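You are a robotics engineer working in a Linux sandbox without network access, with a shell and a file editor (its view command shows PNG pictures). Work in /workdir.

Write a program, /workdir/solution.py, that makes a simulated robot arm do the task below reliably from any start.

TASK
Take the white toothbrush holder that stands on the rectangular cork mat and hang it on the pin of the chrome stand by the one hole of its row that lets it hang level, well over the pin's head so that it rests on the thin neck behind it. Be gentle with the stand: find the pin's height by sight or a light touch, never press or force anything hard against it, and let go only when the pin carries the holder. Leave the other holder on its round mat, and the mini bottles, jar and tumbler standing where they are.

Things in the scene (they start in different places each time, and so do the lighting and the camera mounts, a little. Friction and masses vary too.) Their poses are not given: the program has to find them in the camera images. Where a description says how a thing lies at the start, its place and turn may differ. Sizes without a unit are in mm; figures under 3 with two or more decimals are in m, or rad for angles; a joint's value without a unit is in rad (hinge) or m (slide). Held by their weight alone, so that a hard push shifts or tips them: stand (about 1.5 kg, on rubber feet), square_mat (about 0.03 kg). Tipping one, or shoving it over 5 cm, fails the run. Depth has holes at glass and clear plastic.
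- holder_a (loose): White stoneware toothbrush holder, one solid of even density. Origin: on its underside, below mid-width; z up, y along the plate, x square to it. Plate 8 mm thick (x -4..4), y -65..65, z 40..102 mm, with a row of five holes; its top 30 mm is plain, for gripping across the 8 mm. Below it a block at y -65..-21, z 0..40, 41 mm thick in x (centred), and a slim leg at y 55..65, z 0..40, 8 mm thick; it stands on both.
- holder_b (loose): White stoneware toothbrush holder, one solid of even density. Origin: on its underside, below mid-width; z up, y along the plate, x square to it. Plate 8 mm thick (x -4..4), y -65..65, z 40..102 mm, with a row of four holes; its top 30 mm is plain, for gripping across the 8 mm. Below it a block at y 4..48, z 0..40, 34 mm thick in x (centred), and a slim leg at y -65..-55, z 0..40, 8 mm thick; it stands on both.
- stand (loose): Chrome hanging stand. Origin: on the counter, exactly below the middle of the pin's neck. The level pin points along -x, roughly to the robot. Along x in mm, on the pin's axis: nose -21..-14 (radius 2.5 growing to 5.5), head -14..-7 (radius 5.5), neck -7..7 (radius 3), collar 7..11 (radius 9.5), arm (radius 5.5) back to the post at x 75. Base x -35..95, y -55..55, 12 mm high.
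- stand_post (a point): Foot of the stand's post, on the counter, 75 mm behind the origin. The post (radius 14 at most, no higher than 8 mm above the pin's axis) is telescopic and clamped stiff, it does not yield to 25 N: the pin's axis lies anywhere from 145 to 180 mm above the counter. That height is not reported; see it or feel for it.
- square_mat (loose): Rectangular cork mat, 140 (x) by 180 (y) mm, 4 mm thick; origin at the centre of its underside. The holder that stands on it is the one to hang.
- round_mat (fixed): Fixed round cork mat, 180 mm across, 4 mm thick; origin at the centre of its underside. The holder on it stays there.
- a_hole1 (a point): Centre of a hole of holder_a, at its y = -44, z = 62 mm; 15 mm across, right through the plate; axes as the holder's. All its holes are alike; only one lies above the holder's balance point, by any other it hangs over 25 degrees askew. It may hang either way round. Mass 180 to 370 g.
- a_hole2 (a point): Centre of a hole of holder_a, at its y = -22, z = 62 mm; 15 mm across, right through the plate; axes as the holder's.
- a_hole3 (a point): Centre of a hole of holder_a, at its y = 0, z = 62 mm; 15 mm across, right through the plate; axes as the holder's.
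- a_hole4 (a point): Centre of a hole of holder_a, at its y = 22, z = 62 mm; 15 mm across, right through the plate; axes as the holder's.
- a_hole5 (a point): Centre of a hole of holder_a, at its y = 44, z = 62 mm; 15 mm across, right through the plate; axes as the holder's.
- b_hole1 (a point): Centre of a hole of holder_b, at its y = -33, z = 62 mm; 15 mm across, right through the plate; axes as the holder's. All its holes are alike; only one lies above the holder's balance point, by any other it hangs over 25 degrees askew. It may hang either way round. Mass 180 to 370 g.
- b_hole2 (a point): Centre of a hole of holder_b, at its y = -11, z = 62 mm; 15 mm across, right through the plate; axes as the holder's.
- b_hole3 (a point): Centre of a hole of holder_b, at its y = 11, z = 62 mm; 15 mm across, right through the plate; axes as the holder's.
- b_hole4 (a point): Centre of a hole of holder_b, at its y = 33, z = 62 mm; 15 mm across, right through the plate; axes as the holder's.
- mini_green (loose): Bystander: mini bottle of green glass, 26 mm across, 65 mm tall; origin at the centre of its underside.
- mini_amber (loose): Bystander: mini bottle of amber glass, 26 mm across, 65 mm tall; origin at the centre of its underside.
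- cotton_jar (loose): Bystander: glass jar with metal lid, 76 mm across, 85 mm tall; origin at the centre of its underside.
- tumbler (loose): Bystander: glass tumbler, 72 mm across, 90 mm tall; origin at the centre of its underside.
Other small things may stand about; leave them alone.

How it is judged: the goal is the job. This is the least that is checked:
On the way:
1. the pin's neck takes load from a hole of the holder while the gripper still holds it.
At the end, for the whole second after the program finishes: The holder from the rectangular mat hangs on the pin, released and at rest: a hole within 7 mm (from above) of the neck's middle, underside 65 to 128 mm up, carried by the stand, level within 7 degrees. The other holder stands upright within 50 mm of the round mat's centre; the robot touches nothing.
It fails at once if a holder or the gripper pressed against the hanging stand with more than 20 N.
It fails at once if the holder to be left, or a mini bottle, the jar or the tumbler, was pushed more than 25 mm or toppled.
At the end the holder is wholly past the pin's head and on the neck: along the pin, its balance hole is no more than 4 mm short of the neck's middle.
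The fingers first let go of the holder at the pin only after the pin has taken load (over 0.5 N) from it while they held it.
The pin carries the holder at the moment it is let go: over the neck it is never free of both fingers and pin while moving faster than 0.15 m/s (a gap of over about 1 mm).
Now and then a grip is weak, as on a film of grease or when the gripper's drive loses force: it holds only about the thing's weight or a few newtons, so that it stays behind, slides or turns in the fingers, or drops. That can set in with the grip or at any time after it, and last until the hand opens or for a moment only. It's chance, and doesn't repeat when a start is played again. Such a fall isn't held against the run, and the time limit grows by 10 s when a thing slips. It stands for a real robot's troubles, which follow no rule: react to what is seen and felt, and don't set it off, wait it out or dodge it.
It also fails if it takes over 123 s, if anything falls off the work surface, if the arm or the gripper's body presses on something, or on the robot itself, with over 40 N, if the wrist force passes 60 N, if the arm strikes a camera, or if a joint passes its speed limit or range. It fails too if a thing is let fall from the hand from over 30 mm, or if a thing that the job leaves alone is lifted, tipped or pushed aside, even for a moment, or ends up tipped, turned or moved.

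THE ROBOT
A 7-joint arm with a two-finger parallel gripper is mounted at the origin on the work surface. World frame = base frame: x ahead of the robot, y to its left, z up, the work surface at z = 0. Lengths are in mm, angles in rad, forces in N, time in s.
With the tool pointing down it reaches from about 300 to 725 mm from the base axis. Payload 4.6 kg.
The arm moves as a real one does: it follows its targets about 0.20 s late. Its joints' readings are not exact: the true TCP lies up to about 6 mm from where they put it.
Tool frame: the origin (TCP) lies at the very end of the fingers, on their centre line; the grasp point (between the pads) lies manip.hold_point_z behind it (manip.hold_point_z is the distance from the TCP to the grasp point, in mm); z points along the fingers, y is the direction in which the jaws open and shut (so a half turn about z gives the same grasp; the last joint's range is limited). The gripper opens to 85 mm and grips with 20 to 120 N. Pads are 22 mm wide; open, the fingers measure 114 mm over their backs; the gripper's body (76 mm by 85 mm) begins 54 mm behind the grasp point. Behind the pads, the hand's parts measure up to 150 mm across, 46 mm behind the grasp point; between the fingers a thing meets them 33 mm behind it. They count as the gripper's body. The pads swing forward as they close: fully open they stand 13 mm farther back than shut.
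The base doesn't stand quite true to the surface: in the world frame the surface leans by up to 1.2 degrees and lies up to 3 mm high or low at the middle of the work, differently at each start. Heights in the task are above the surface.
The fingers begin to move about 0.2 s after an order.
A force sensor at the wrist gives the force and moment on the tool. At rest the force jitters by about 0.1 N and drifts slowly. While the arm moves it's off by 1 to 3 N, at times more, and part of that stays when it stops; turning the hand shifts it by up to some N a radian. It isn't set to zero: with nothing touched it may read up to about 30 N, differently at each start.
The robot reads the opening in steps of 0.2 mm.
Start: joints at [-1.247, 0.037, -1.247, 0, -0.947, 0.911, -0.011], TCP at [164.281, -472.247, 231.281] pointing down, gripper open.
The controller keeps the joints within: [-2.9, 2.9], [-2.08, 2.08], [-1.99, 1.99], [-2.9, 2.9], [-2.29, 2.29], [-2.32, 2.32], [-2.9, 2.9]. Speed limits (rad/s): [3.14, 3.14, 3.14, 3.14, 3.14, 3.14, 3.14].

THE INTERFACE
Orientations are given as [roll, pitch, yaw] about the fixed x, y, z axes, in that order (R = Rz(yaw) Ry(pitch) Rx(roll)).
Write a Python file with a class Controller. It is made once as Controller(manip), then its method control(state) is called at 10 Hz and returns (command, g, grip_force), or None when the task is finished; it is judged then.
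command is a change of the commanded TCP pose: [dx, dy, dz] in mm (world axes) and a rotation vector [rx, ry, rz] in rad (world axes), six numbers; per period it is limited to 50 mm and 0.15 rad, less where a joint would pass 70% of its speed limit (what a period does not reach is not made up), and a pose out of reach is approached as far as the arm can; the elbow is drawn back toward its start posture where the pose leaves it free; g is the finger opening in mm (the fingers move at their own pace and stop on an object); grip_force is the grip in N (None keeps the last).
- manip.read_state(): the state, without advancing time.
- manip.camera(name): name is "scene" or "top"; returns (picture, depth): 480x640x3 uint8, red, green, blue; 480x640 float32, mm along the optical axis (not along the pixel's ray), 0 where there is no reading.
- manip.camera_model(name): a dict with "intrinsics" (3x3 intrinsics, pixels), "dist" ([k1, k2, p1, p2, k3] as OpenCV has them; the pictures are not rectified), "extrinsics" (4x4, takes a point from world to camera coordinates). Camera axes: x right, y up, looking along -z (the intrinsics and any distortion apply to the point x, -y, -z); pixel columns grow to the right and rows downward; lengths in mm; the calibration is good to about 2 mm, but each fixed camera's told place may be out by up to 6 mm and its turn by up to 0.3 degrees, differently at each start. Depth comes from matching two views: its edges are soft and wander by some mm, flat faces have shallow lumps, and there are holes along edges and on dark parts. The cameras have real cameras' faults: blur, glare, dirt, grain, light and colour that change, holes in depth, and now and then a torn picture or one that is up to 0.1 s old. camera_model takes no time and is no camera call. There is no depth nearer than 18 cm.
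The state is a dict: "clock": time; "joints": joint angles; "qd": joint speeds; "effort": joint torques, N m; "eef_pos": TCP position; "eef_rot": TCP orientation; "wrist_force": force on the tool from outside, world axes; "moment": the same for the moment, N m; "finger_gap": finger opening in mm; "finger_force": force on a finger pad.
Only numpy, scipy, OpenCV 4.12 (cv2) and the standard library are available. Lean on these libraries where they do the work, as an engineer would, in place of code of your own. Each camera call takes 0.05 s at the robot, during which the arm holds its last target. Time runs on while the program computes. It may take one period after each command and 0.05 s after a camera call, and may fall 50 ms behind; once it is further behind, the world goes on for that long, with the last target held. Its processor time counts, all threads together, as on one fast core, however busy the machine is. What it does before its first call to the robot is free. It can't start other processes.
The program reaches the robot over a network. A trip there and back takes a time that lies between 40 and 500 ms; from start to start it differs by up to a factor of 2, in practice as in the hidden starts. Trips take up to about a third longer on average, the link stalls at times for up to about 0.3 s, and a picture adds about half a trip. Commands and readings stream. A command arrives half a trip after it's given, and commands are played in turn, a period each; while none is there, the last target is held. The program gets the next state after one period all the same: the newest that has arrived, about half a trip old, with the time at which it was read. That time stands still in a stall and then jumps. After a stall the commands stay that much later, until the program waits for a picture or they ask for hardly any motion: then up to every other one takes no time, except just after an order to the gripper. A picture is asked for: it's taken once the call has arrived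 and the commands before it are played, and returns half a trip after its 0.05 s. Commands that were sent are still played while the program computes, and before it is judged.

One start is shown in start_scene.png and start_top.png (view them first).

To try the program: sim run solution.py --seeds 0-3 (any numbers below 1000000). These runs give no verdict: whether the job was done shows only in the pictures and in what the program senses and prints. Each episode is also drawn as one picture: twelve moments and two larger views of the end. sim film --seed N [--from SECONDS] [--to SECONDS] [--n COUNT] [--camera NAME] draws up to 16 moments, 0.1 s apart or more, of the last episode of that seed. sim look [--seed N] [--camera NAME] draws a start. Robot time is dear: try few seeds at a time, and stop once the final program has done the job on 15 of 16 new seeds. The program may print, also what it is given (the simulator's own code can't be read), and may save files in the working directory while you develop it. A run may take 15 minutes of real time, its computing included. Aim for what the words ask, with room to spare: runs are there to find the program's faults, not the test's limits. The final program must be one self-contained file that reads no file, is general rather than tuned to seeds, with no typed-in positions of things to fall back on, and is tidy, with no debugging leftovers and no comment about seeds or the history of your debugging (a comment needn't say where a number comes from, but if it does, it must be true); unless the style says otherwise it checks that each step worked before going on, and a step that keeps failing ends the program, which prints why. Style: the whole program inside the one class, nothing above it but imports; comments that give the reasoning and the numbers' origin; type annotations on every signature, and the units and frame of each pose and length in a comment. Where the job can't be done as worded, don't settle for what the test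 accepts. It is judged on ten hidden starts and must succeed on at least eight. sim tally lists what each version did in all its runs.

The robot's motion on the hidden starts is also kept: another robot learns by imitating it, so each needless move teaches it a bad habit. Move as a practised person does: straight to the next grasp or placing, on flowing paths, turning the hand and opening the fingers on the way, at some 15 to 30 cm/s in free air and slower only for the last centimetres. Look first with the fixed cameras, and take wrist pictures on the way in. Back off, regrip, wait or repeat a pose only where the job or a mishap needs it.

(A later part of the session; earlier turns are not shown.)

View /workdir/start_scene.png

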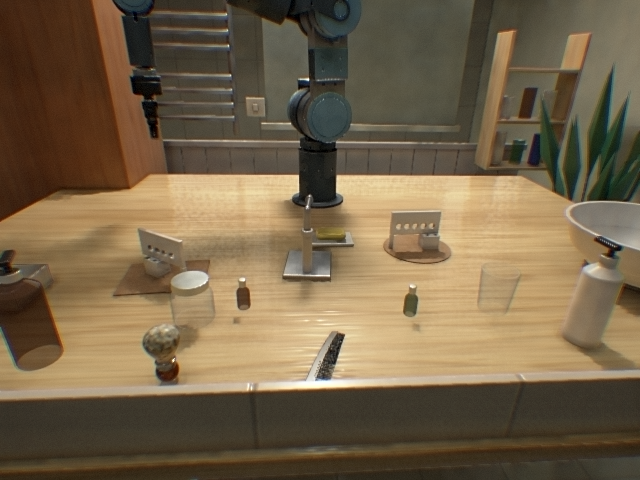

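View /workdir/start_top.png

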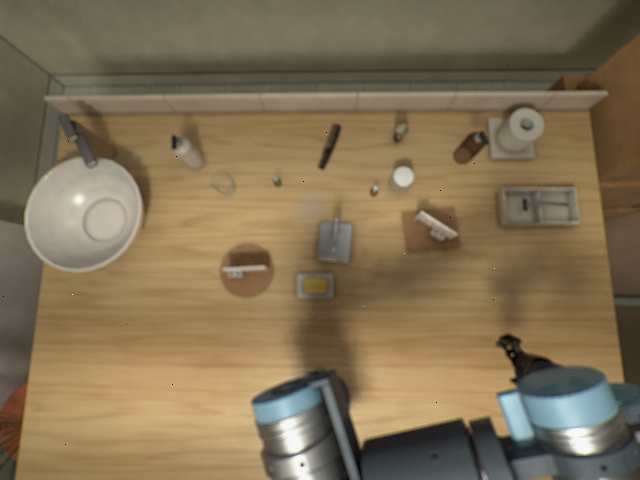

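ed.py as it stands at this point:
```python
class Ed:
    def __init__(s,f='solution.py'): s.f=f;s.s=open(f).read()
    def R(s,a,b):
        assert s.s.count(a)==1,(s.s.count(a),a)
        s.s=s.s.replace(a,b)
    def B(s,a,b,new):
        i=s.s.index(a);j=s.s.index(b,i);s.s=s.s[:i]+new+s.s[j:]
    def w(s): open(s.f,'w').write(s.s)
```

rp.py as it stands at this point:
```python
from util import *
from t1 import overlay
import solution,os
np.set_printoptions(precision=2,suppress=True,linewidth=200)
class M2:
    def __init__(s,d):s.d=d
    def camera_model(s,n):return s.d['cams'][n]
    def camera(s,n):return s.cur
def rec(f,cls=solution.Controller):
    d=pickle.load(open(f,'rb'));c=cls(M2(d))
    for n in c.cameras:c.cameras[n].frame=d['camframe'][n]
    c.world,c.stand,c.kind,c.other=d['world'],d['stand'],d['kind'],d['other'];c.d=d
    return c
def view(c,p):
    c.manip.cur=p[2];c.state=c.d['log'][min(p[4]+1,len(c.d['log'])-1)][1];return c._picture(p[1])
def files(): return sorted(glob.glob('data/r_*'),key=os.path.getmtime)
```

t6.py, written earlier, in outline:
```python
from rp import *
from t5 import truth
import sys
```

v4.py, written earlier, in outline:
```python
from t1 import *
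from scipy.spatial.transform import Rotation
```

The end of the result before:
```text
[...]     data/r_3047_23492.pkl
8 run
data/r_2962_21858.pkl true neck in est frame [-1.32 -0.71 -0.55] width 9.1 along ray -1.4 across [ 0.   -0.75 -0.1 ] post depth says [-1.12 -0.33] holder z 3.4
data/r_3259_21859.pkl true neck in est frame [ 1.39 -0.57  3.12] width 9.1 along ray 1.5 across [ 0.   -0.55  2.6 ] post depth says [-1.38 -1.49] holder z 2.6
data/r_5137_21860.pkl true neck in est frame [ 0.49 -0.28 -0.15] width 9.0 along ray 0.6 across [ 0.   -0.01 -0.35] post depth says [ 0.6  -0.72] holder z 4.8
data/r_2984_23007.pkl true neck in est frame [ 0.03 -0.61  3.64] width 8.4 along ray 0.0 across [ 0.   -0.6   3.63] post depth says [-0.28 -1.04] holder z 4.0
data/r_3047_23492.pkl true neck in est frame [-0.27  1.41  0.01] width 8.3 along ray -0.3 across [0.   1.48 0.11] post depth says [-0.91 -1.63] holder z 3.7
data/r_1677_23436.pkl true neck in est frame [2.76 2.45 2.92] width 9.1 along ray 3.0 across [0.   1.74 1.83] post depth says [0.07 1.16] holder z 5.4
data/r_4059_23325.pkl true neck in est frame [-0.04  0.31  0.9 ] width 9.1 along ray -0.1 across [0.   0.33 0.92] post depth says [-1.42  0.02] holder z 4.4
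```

```bash
cd /workdir; export OMP_NUM_THREADS=1 OPENBLAS_NUM_THREADS=1; python3 - <<'E'
from ed import Ed
e=Ed('t6.py')
e.R("sorted(glob.glob('old/r_*'))+files()","files()+(sorted(glob.glob('old2/r_*')) if os.environ.get('OLD') else [])")
e.R("c._hole([n for n in d['notes'] if n[0]=='identify'][-1][3])","c.reversed=np.cos([n for n in d['notes'] if n[0]=='identify'][-1][3][5]-c.stand[5])<0")
e.R("hand=c._hand();held=c._fit_holder(v,hand@np.linalg.inv(grip),[4,7,9,.15,.003,.008],9)","c.target=d['log'][p[4]-1][2];hand=c._commanded();c.grip=grip;held=c._fit_held(v)")
e.R("c._hole(held.pose,True)","c._hole(held)")
e.R("for x in d0);a=overlay(c,d['pics'][0][2][0],20,20,7)","for x in d0);a=overlay(c,d['pics'][0][2][0],14,14,10)[:287,:287]")
e.R("ims[5],ims[6]]),np.hstack([ims[8],ims[7]]),np.hstack([ims[4],ims[9]","ims[1],ims[3]]),np.hstack([ims[5],ims[6]]),np.hstack([ims[0],ims[4]")
e.w()
E
python3 t6.py; cat > t8.py <<'E'
from rp import *
d=pickle.load(open('data/r_159_21857.pkl','rb'));c=solution.Controller(M2(d));c.d=d;c.note=print
vs=[view(c,p) for p in d['pics'][:2]]
for v in vs:c._level(v)
pts=np.vstack([c._cloud(v) for v in vs]);r=c._find_stand(pts);pl=c._find_plates(pts,2);print(r,pl)
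print(c._fit(vs[0],c._stand_model(r),r,[8,8,8,0,0,.1],4),[c._squareness(vs,p) for p in pl])
a=[cv2.resize(np.hstack([p[2][0][150:330,100:540,::-1],cm(cloud(p[2][1],d['cams'][p[1]])[...,2],-10,190,p[2][1]>0)[150:330,100:540]]),None,fx=2,fy=2) for p in d['pics'][:2]]
t=[]
for f in files()[1:]:
    c=rec(f)
    if len(c.d['notes'])<3:continue
    p=c.d['pics'][2];v=view(c,p);c.target=c.d['log'][p[4]-1][2];g=c._pose(c._commanded());c.opening=45
    r=c._fit(v,c._finger_model(g),g,[6,7,7,0,0,0],9);u,w=c._project(v,g[None,:3])[0][0].astype(int);dd=c._project(v,g[None,:3])[1][0]
    t.append(cv2.resize(np.vstack([p[2][0][w-70:w+10,u-30:u+30,::-1],cm(v.depth-dd,-80,40,v.depth>0)[w-70:w+10,u-30:u+30]]),None,fx=4,fy=4,interpolation=0))
t=np.hstack(t);a.append(cv2.copyMakeBorder(t,0,0,0,1760-t.shape[1],0))
cv2.imwrite('pics/b.png',np.vstack(a))
E
python3 t8.py
```

View /workdir/pics/a.png

View /workdir/pics/b.png

```text
data/r_2962_21858.pkl [-1.14 -0.72 -0.52 -1.56 -0.68 -0.58 -1.35 -0.7  -0.55] eye [ 0.95 -0.03  0.32]
data/r_3259_21859.pkl [ 1.32 -0.5   3.14  1.65 -0.52  3.34  1.48 -0.51  3.24] eye [ 0.94 -0.02  0.35]
data/r_5137_21860.pkl [ 0.39 -0.42 -0.19  0.61 -0.23 -0.11  0.5  -0.32 -0.15] eye [ 0.82 -0.45  0.34]
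data/r_2984_23007.pkl [-0.33 -0.55  3.49  0.03 -0.9   3.74 -0.15 -0.73  3.62] eye [ 0.89 -0.34  0.32]
data/r_3047_23492.pkl [-0.2   1.4   0.15  0.23  1.58  0.12  0.01  1.49  0.14] eye [0.91 0.23 0.34]
data/r_1677_23436.pkl [2.8  2.49 2.59 2.65 2.43 3.24 2.73 2.46 2.92] eye [0.9  0.23 0.36]
data/r_4059_23325.pkl [ 0.08  0.64  0.05 -0.39 -0.05  1.69 -0.16  0.29  0.87] eye [0.87 0.35 0.36]
[[0.42 0.33 1.25]
 [0.46 0.23 1.63]
 [0.44 0.28 1.44]] [[1.19 1.14 1.61]
 [1.27 1.17 1.7 ]
 [1.22 1.15 1.63]]
[490.   136.   168.85   0.     0.     0.  ] [array([ 344.  , -260.  ,    4.  ,    0.  ,    0.  ,   -0.52]), array([352.  , 368.  ,   4.  ,   0.  ,   0.  ,  -1.31])]
namespace(pose=array([489.36, 136.2 , 164.55,   0.  ,   0.  ,   0.01]), support=np.float64(0.6096442389429974), solid=np.float64(0.9545454545454546)) [np.float32(0.038930327), np.float32(0.09841433)]
```

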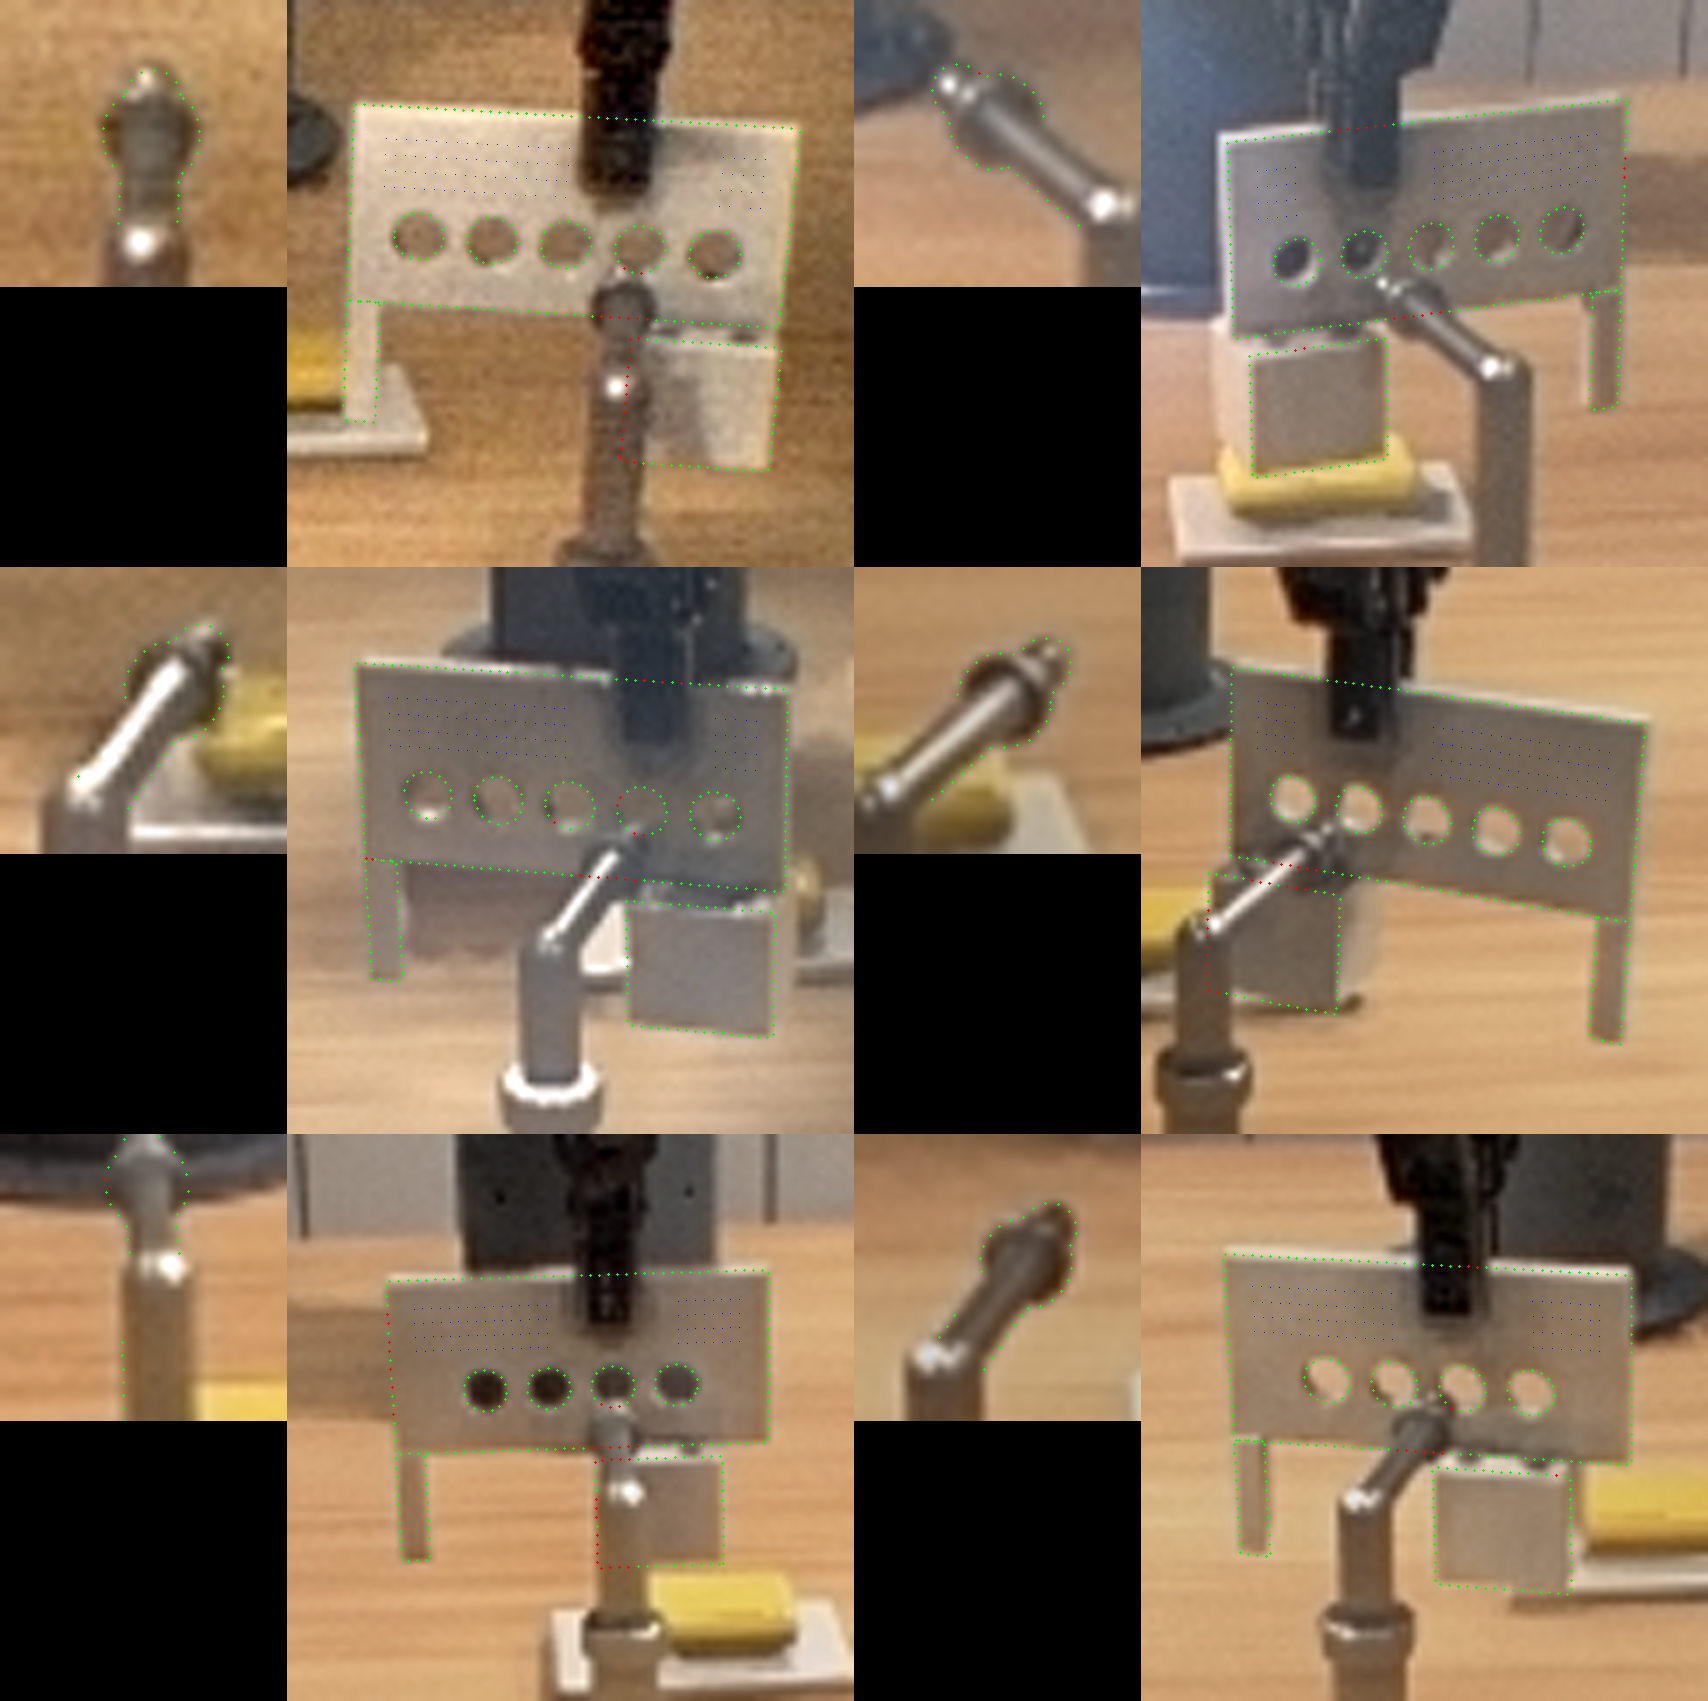

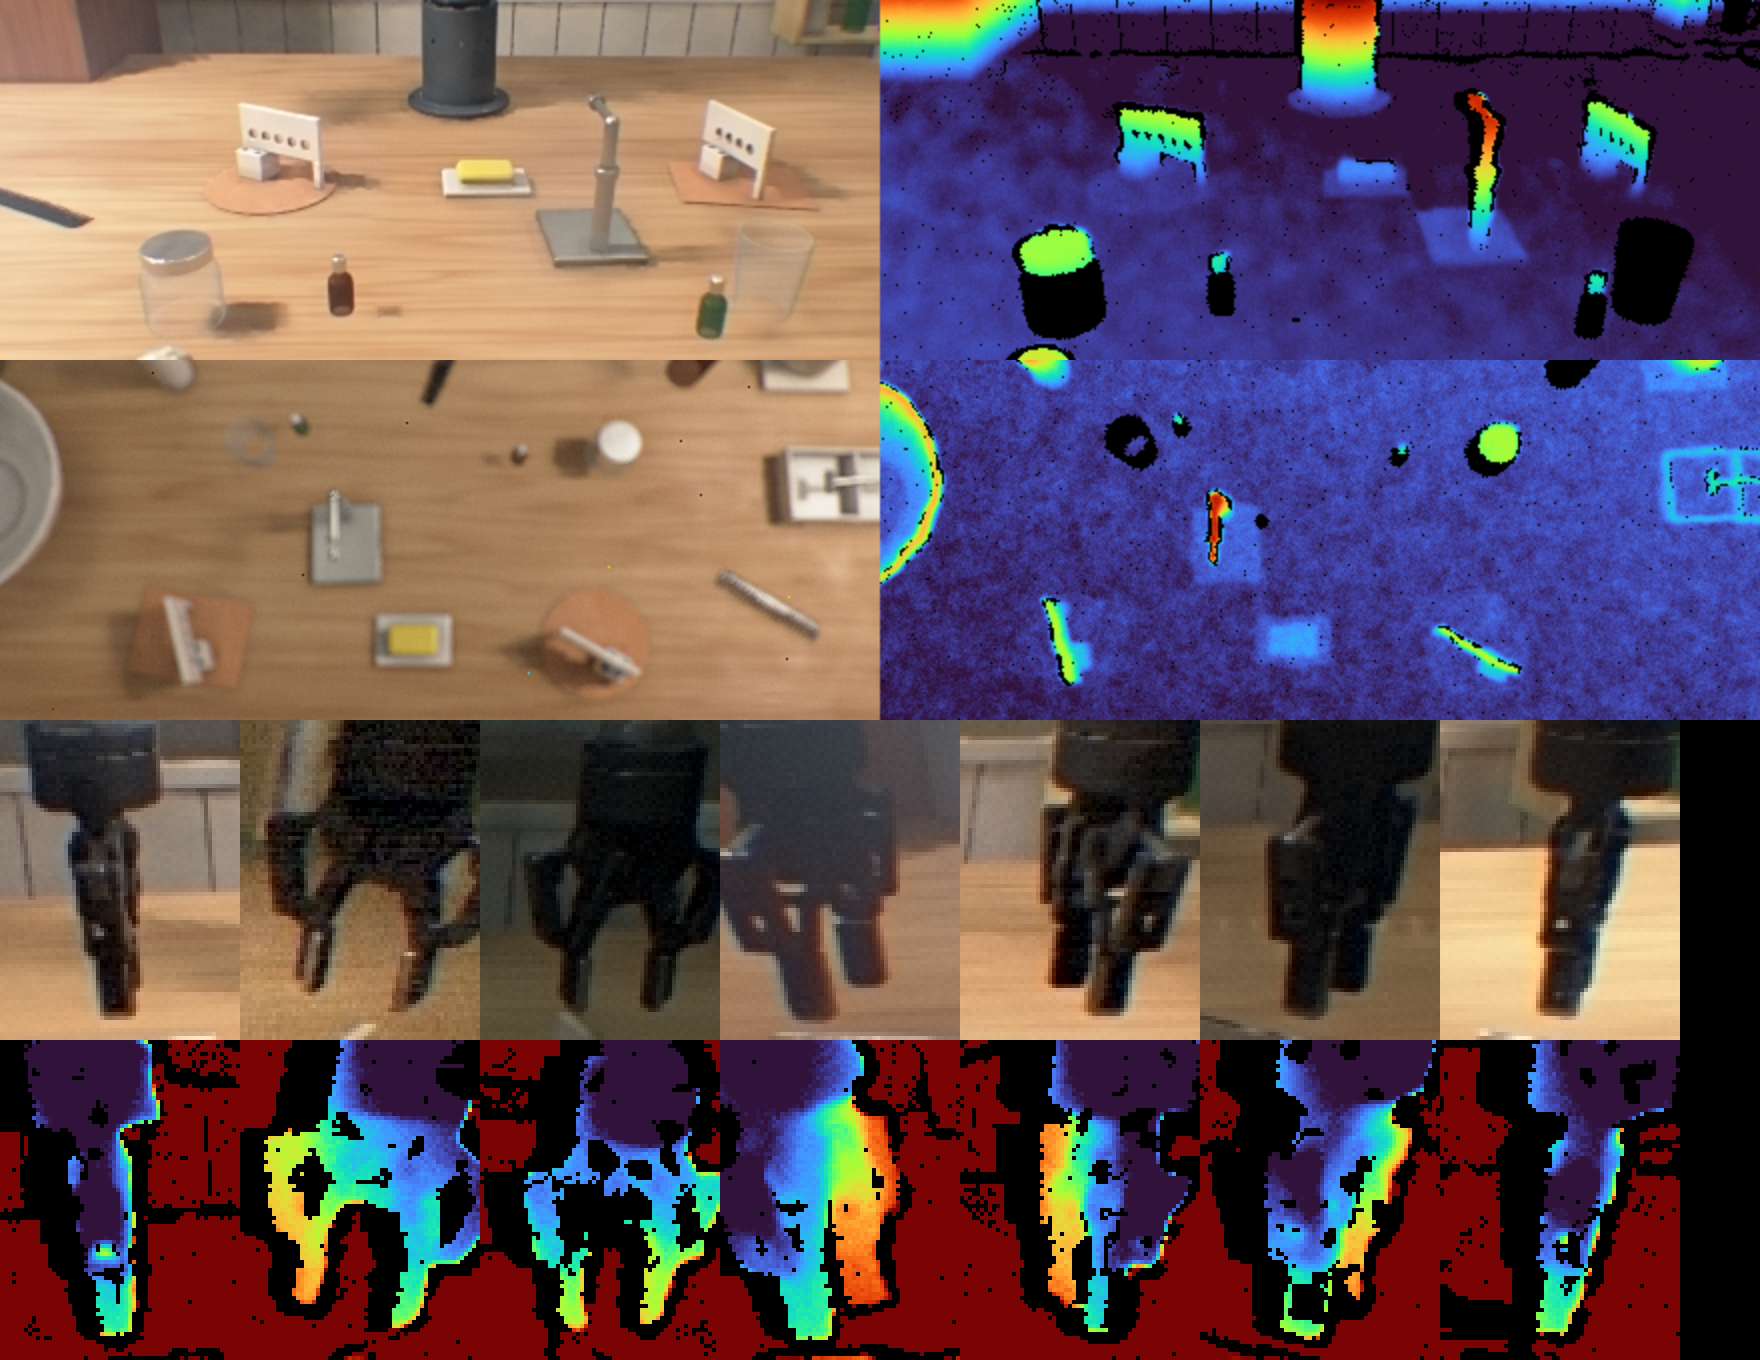

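```bash
cd /workdir; export OMP_NUM_THREADS=1 OPENBLAS_NUM_THREADS=1; cat > t9.py <<'E'
from t6 import *
ims=[]
for f,d,Hw,grip in CASES:
    c=rec(f);p=d['pics'][-2];v=view(c,p);c.reversed=np.cos([n for n in d['notes'] if n[0]=='identify'][-1][3][5]-c.stand[5])<0
    c.target=d['log'][p[4]-1][2];c.grip=grip;held=c._fit_held(v)
    px,n,sh,wt,sp=c.dbg
    u,w=c._project(v,c._hole(held)[None,:3,3])[0][0].astype(int);z=13
    a=p[2][0][w-24:w+22,u-18:u+18,::-1].astype(float);a=np.clip((a-np.median(a))*(45/a.std())+120,0,255).astype(np.uint8)
    a=cv2.resize(a,None,fx=z,fy=z,interpolation=cv2.INTER_CUBIC)
    for q in px: cv2.circle(a,tuple(np.rint((q-[u-18,w-24]+.5)*z-.5).astype(int)),1,(0,255,0),-1)
    b=c._stand_model(c.stand)(c.stand);bl,_,_=c._outline(v,b)
    for q in c._project(v,bl@np.vstack(b.parts))[0]: cv2.circle(a,tuple(np.rint((q-[u-18,w-24]+.5)*z-.5).astype(int)),1,(0,0,255),-1)
    ims.append(a)
    # hand body radius
    p=d['pics'][2];v=view(c,p);c.target=d['log'][p[4]-1][2];H=c._commanded();e=c._eye(c._pose(H))*[1,1,0];e/=np.linalg.norm(e);r=[]
    for zz in range(-80,-200,-12):
        P=c._apply(H,np.array([0,0,zz])+40*e+np.outer(np.arange(-8,9,2),[-e[1],e[0],0]));s,dd=c._project(v,P);se=c._sample(v.depth,s[None])[0];r.append(40+np.median((dd-se)[se>0]) if (se>0).any() else np.nan)
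    print(f,e[:2],np.round(r),c._pose(grip)[:3])
cv2.imwrite('pics/a.png',np.vstack([np.hstack(ims[:4]),np.hstack(ims[4:7]+[ims[0]*0])]))
E
OLD=1 python3 t9.py
```

View /workdir/pics/a.png

```text
data/r_2962_21858.pkl [-0.09 -1.  ] [60. 62. 46. 33. 36. 35. 35. 37. 28. 24.] [ 0.89 -1.32 20.94]
data/r_3259_21859.pkl [ 0.97 -0.24] [25. 20. 26. 19. 22. 37. 40. 41. 32. 29.] [-1.83 -3.85 19.26]
data/r_5137_21860.pkl [0.92 0.39] [nan 30. 22. 16. 38. 40. 41. 41. 34. 27.] [-5.24 -6.6  21.58]
data/r_2984_23007.pkl [-0.56 -0.83] [24. 26. 23. 21. 34. 37. 34. 33. 28. 27.] [ 0.61 -2.96 19.4 ]
data/r_3047_23492.pkl [ 0.45 -0.89] [36. 33. 38. 30. 34. 42. 43. 44. 37. 35.] [-6.15 -1.67 21.5 ]
data/r_1677_23436.pkl [0.35 0.94] [26. 34. 27. 29. 31. 39. 36. 36. 30. 29.] [-1.1   3.35 21.03]
data/r_4059_23325.pkl [0.09 1.  ] [62. 61. 44. 36. 35. 35. 36. 32. 25. 26.] [ 1.34  0.01 21.88]
old2/r_1240_15516.pkl [-0.88 -0.47] [13. 14. 20. 10. 24. 32. 32. 33. 27. 22.] [ 3.84 -4.01 20.22]
old2/r_1378_10533.pkl [ 0.35 -0.94] [30. 30. 36. 35. 37. 37. 39. 39. 33. 29.] [-0.67  1.15 16.52]
old2/r_2105_13976.pkl [-0.47 -0.88] [30. 28. 34. 32. 29. 38. 38. 40. 33. 26.] [ 0.55 -1.88 20.92]
old2/r_2145_13979.pkl [0.31 0.95] [24. 33. 32. 35. 31. 35. 36. 36. 28. 26.] [ 2.44  0.78 22.21]
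old2/r_2531_10532.pkl [ 0.33 -0.94] [33. 50. 44. 40. 37. 40. 40. 40. 33. 32.] [ 0.09  0.46 21.86]
old2/r_285_10534.pkl [0.03 1.  ] [55. 58. 47. 35. 36. 33. 32. 30. 28. 25.] [ 3.31  2.14 20.43]
old2/r_3595_15255.pkl [ 0.84 -0.54] [22. 18. 23. 19. 33. 37. 38. 40. 32. 29.] [-1.04  1.1  22.32]
old2/r_3963_15259.pkl [-0.36 -0.93] [25. 31. 33. 33. 34. 36. 34. 35. 27. 26.] [-0.59  2.65 20.34]
old2/r_4416_13978.pkl [ 0.4  -0.92] [27. nan nan nan nan nan 40. 41. 30. 28.] [-2.39  0.72 20.42]
old2/r_5314_10536.pkl [-0.12 -0.99] [56. 36. 39. 34. 35. 36. 36. 35. 28. 23.] [ 1.38 14.25 16.93]
```

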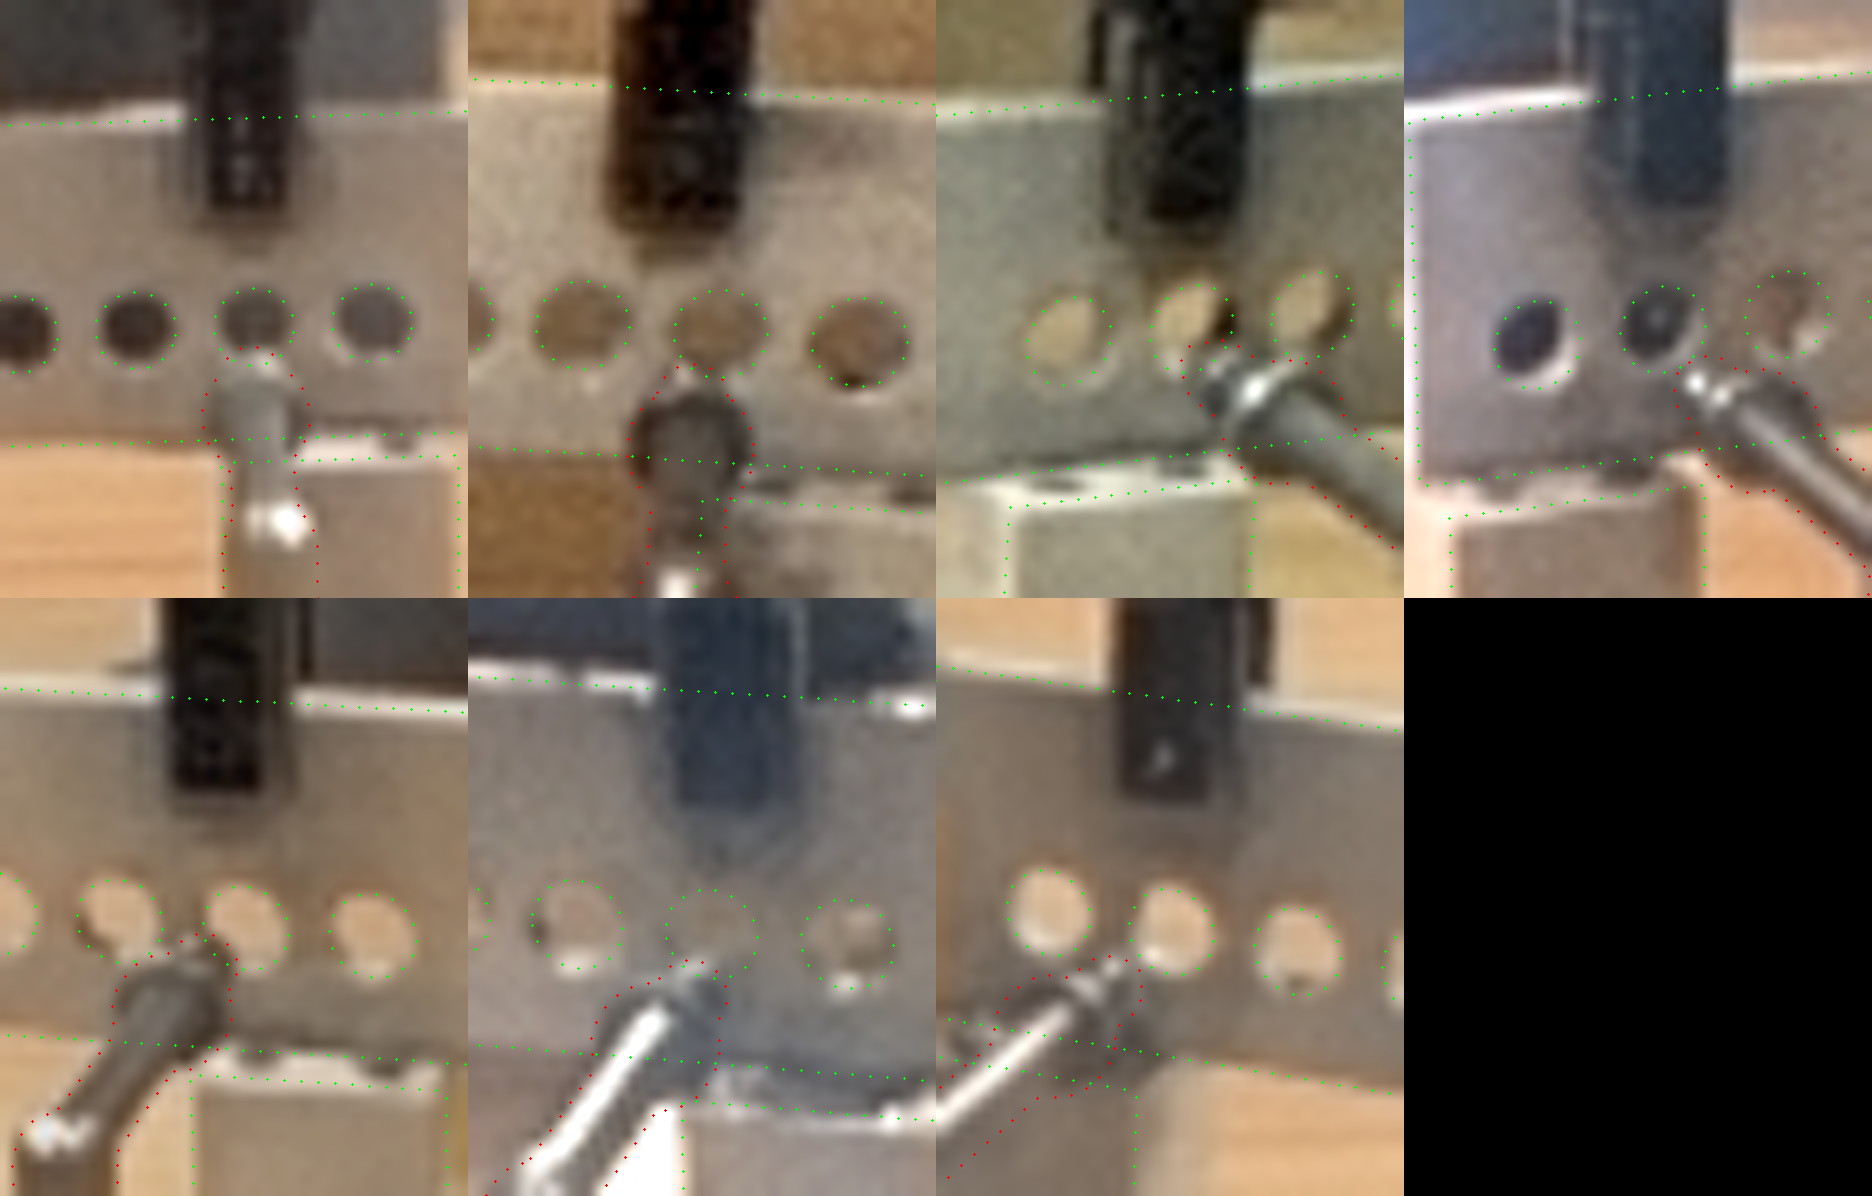

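```bash
cd /workdir; cat > t10.py <<'E'
from rp import *
from v4 import plot
import sys
cv2.imwrite('pics/a.png',np.vstack([plot(pickle.load(open(f,'rb'))['log']) for f in sys.argv[1:]]))
E
python3 t10.py data/r_3259* data/r_2984* data/r_1677* data/r_4059*; python3 - <<'E'
from rp import *
for f in glob.glob('data/r_2984*')+glob.glob('data/r_3259*'):
    c=rec(f);L=c.d['log'];i=c.d['pics'][-2][4]
    for k in list(range(i-3,i+45,2)):
        t,s,T=L[k];print(k-i,t,'%.2f'%s['clock'],s['eef_pos']-T[:3,3],s['eef_pos'],s['wrist_force']-L[i+2][1]['wrist_force'],s['finger_gap'],'%.1f'%s['finger_force'])
E
```

View /workdir/pics/a.png

```text
-3 _thread 9.86 [-15.64 -65.22   1.63] [544.43 -51.08 197.28] [ 1.22 -0.2  -1.48] 6.683000000000001 62.0
-1 _thread 10.07 [ -6.36 -25.35   1.37] [553.71 -11.21 197.02] [ 0.74 -0.29 -0.7 ] 6.683000000000001 62.0
1 _thread 11.12 [-5.98 -0.46  0.94] [560.12  13.92 195.91] [ 0.22 -0.22  0.19] 6.683000000000001 62.0
3 _thread 11.32 [-13.23  -0.76   1.75] [560.14  13.92 195.91] [ 0.04 -0.16  0.28] 6.683000000000001 62.0
5 _thread 11.53 [-16.4   -1.02   2.02] [560.13  13.95 195.91] [ 0.26 -0.25 -0.14] 6.683000000000001 62.0
7 _thread 11.72 [-16.97  -1.32   1.86] [561.12  14.   195.75] [ 0.08 -0.18 -0.11] 6.683000000000001 62.0
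9 _thread 11.93 [-12.98  -1.22   1.27] [566.66  14.46 195.15] [ 0.07  0.27 -0.1 ] 6.683000000000001 62.0
11 _thread 12.12 [-8.13 -1.12  0.52] [573.06  14.92 194.4 ] [-0.01 -0.04 -0.06] 6.683000000000001 62.0
13 _thread 12.32 [-6.64 -1.44  0.29] [576.1   14.96 194.16] [-0.2   0.14  0.14] 6.683000000000001 62.0
15 _thread 12.51 [-6.44 -1.75  0.3 ] [577.86  15.01 194.17] [ 0.05 -0.32  0.08] 6.683000000000001 62.0
17 _thread 12.72 [-6.25 -2.06  0.27] [579.6   15.06 194.13] [ 0.22 -0.41 -0.22] 6.683000000000001 62.0
19 _thread 12.92 [-6.32 -2.    0.28] [581.09  15.48 194.13] [-0.11  0.18 -0.36] 6.683000000000001 62.0
21 _thread 13.12 [-6.27 -1.75  0.26] [582.7   16.09 194.11] [-0.37 -0.1  -0.24] 6.683000000000001 62.0
23 _thread 13.32 [-6.27 -1.67  0.25] [584.24  16.53 194.09] [-0.15  0.   -0.05] 6.683000000000001 62.0
25 _thread 13.53 [-6.26 -1.65  0.28] [585.81  16.91 194.12] [ 0.14 -0.13  0.87] 7.498 24.0
27 _thread 13.72 [-0.29 -0.17 -0.56] [587.07  17.16 194.33] [-4.29 -2.28  6.88] 6.52 65.0
29 _thread 13.90 [ 3.07  0.62 -0.79] [588.41  17.42 194.55] [ 0.85 -1.2  10.08] 6.52 65.5
31 _thread 14.12 [ 5.7   1.09 -0.35] [591.04  17.89 195.  ] [-2.03 -2.22 11.85] 6.52 65.7
33 _thread 14.32 [ 6.67  1.29 -0.28] [592.01  18.09 195.07] [-1.37 -1.74 10.41] 6.52 65.6
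35 _thread 14.52 [ 3.39  1.06 -0.03] [588.73  17.87 195.32] [ 0.48 -0.4   2.67] 6.52 64.5
37 _thread 14.71 [-1.06 -0.06 -0.02] [585.81  17.1  195.32] [ 0.08 -0.14  0.04] 6.52 64.1
39 _thread 14.91 [-2.96 -0.77  0.15] [585.45  16.74 195.49] [ 0.14 -0.04  0.07] 6.52 64.1
41 _thread 15.12 [-4.56 -1.23  0.21] [585.39  16.64 195.54] [ 0.11 -0.03  0.07] 6.52 64.1
43 _thread 15.32 [-6.09 -1.62  0.24] [585.4   16.6  195.57] [ 0.2  -0.05  0.28] 6.52 64.1
-3 _thread 11.03 [-19.21  30.44   1.25] [575.36 126.24 176.17] [ 1.53 -0.01  1.1 ] 6.52 63.2
-1 _thread 11.23 [-4.77  7.26  0.76] [589.8  103.05 175.68] [ 0.46 -0.33 -0.51] 6.52 63.2
1 _thread 12.08 [-4.44  2.41  0.98] [594.62  95.64 175.21] [-0.04 -0.34 -0.07] 6.52 63.2
3 _thread 12.28 [-10.02   5.56   1.81] [594.61  95.59 175.18] [ 0.11 -0.01  0.1 ] 6.52 63.2
5 _thread 12.48 [-12.43   6.7    2.02] [594.69  95.58 175.14] [-0.16 -0.05  0.03] 6.52 63.2
7 _thread 12.68 [-11.52   6.16   1.62] [597.15  94.68 174.76] [ 0.25 -0.1   0.56] 6.52 63.2
9 _thread 12.88 [-8.09  3.33  0.83] [602.13  91.49 173.98] [ 0.49  0.19 -0.18] 6.52 63.2
11 _thread 13.07 [-6.06  1.59  0.31] [605.72  89.39 173.47] [-0.12  0.21 -0.47] 6.52 63.2
13 _thread 13.28 [-5.44  1.17  0.25] [607.89  88.61 173.42] [-0.1  -0.23  0.22] 6.52 63.2
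15 _thread 13.48 [-5.37  1.11  0.22] [609.51  88.19 173.41] [-0.2  -0.07 -0.24] 6.52 63.2
17 _thread 13.67 [-5.48  1.1   0.2 ] [610.95  87.82 173.4 ] [ 0.33 -0.17  0.03] 6.52 63.2
19 _thread 13.88 [-5.37  1.06  0.19] [612.62  87.42 173.41] [-0.12 -0.35  0.15] 6.52 63.2
21 _thread 14.08 [-5.36  1.08  0.21] [614.18  87.08 173.44] [0.2  0.09 0.01] 6.52 63.2
23 _thread 14.28 [-5.42  1.08  0.21] [615.67  86.72 173.45] [ 0.2   0.44 -0.03] 6.52 63.2
25 _thread 14.46 [-5.57  1.09  0.2 ] [617.08  86.38 173.46] [-0.1  -0.08 -0.02] 6.52 63.2
27 _thread 14.68 [-3.01  0.58 -0.17] [618.76  85.99 173.51] [-1.06 -0.04  1.56] 6.52 63.4
29 _thread 14.88 [ 2.78 -0.54 -0.92] [620.53  85.61 173.77] [-1.24 -1.08  5.6 ] 6.52 63.9
31 _thread 15.07 [ 4.29 -0.96 -0.79] [622.05  85.19 173.9 ] [-2.1  -1.23  8.41] 6.52 64.4
33 _thread 15.28 [ 5.13 -1.15 -0.66] [622.88  85.   174.03] [-1.04 -1.03  5.55] 6.52 64.0
35 _thread 15.47 [ 1.39 -0.97 -0.35] [619.88  85.02 174.34] [-0.2  -0.27  0.23] 6.52 63.2
37 _thread 15.67 [-1.77 -0.01  0.1 ] [618.23  85.63 174.81] [-0.02 -0.31  0.16] 6.52 63.2
39 _thread 15.88 [-3.61  0.55  0.18] [617.88  85.84 174.91] [ 0.1  -0.04 -0.02] 6.52 63.2
41 _thread 16.07 [-5.17  0.95  0.13] [617.83  85.89 174.87] [-0.02 -0.06  0.19] 6.52 63.2
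43 _thread 16.28 [-5.53  1.43 -0.  ] [618.97  86.03 174.75] [ 0.14  0.12 -0.01] 6.52 63.2
```

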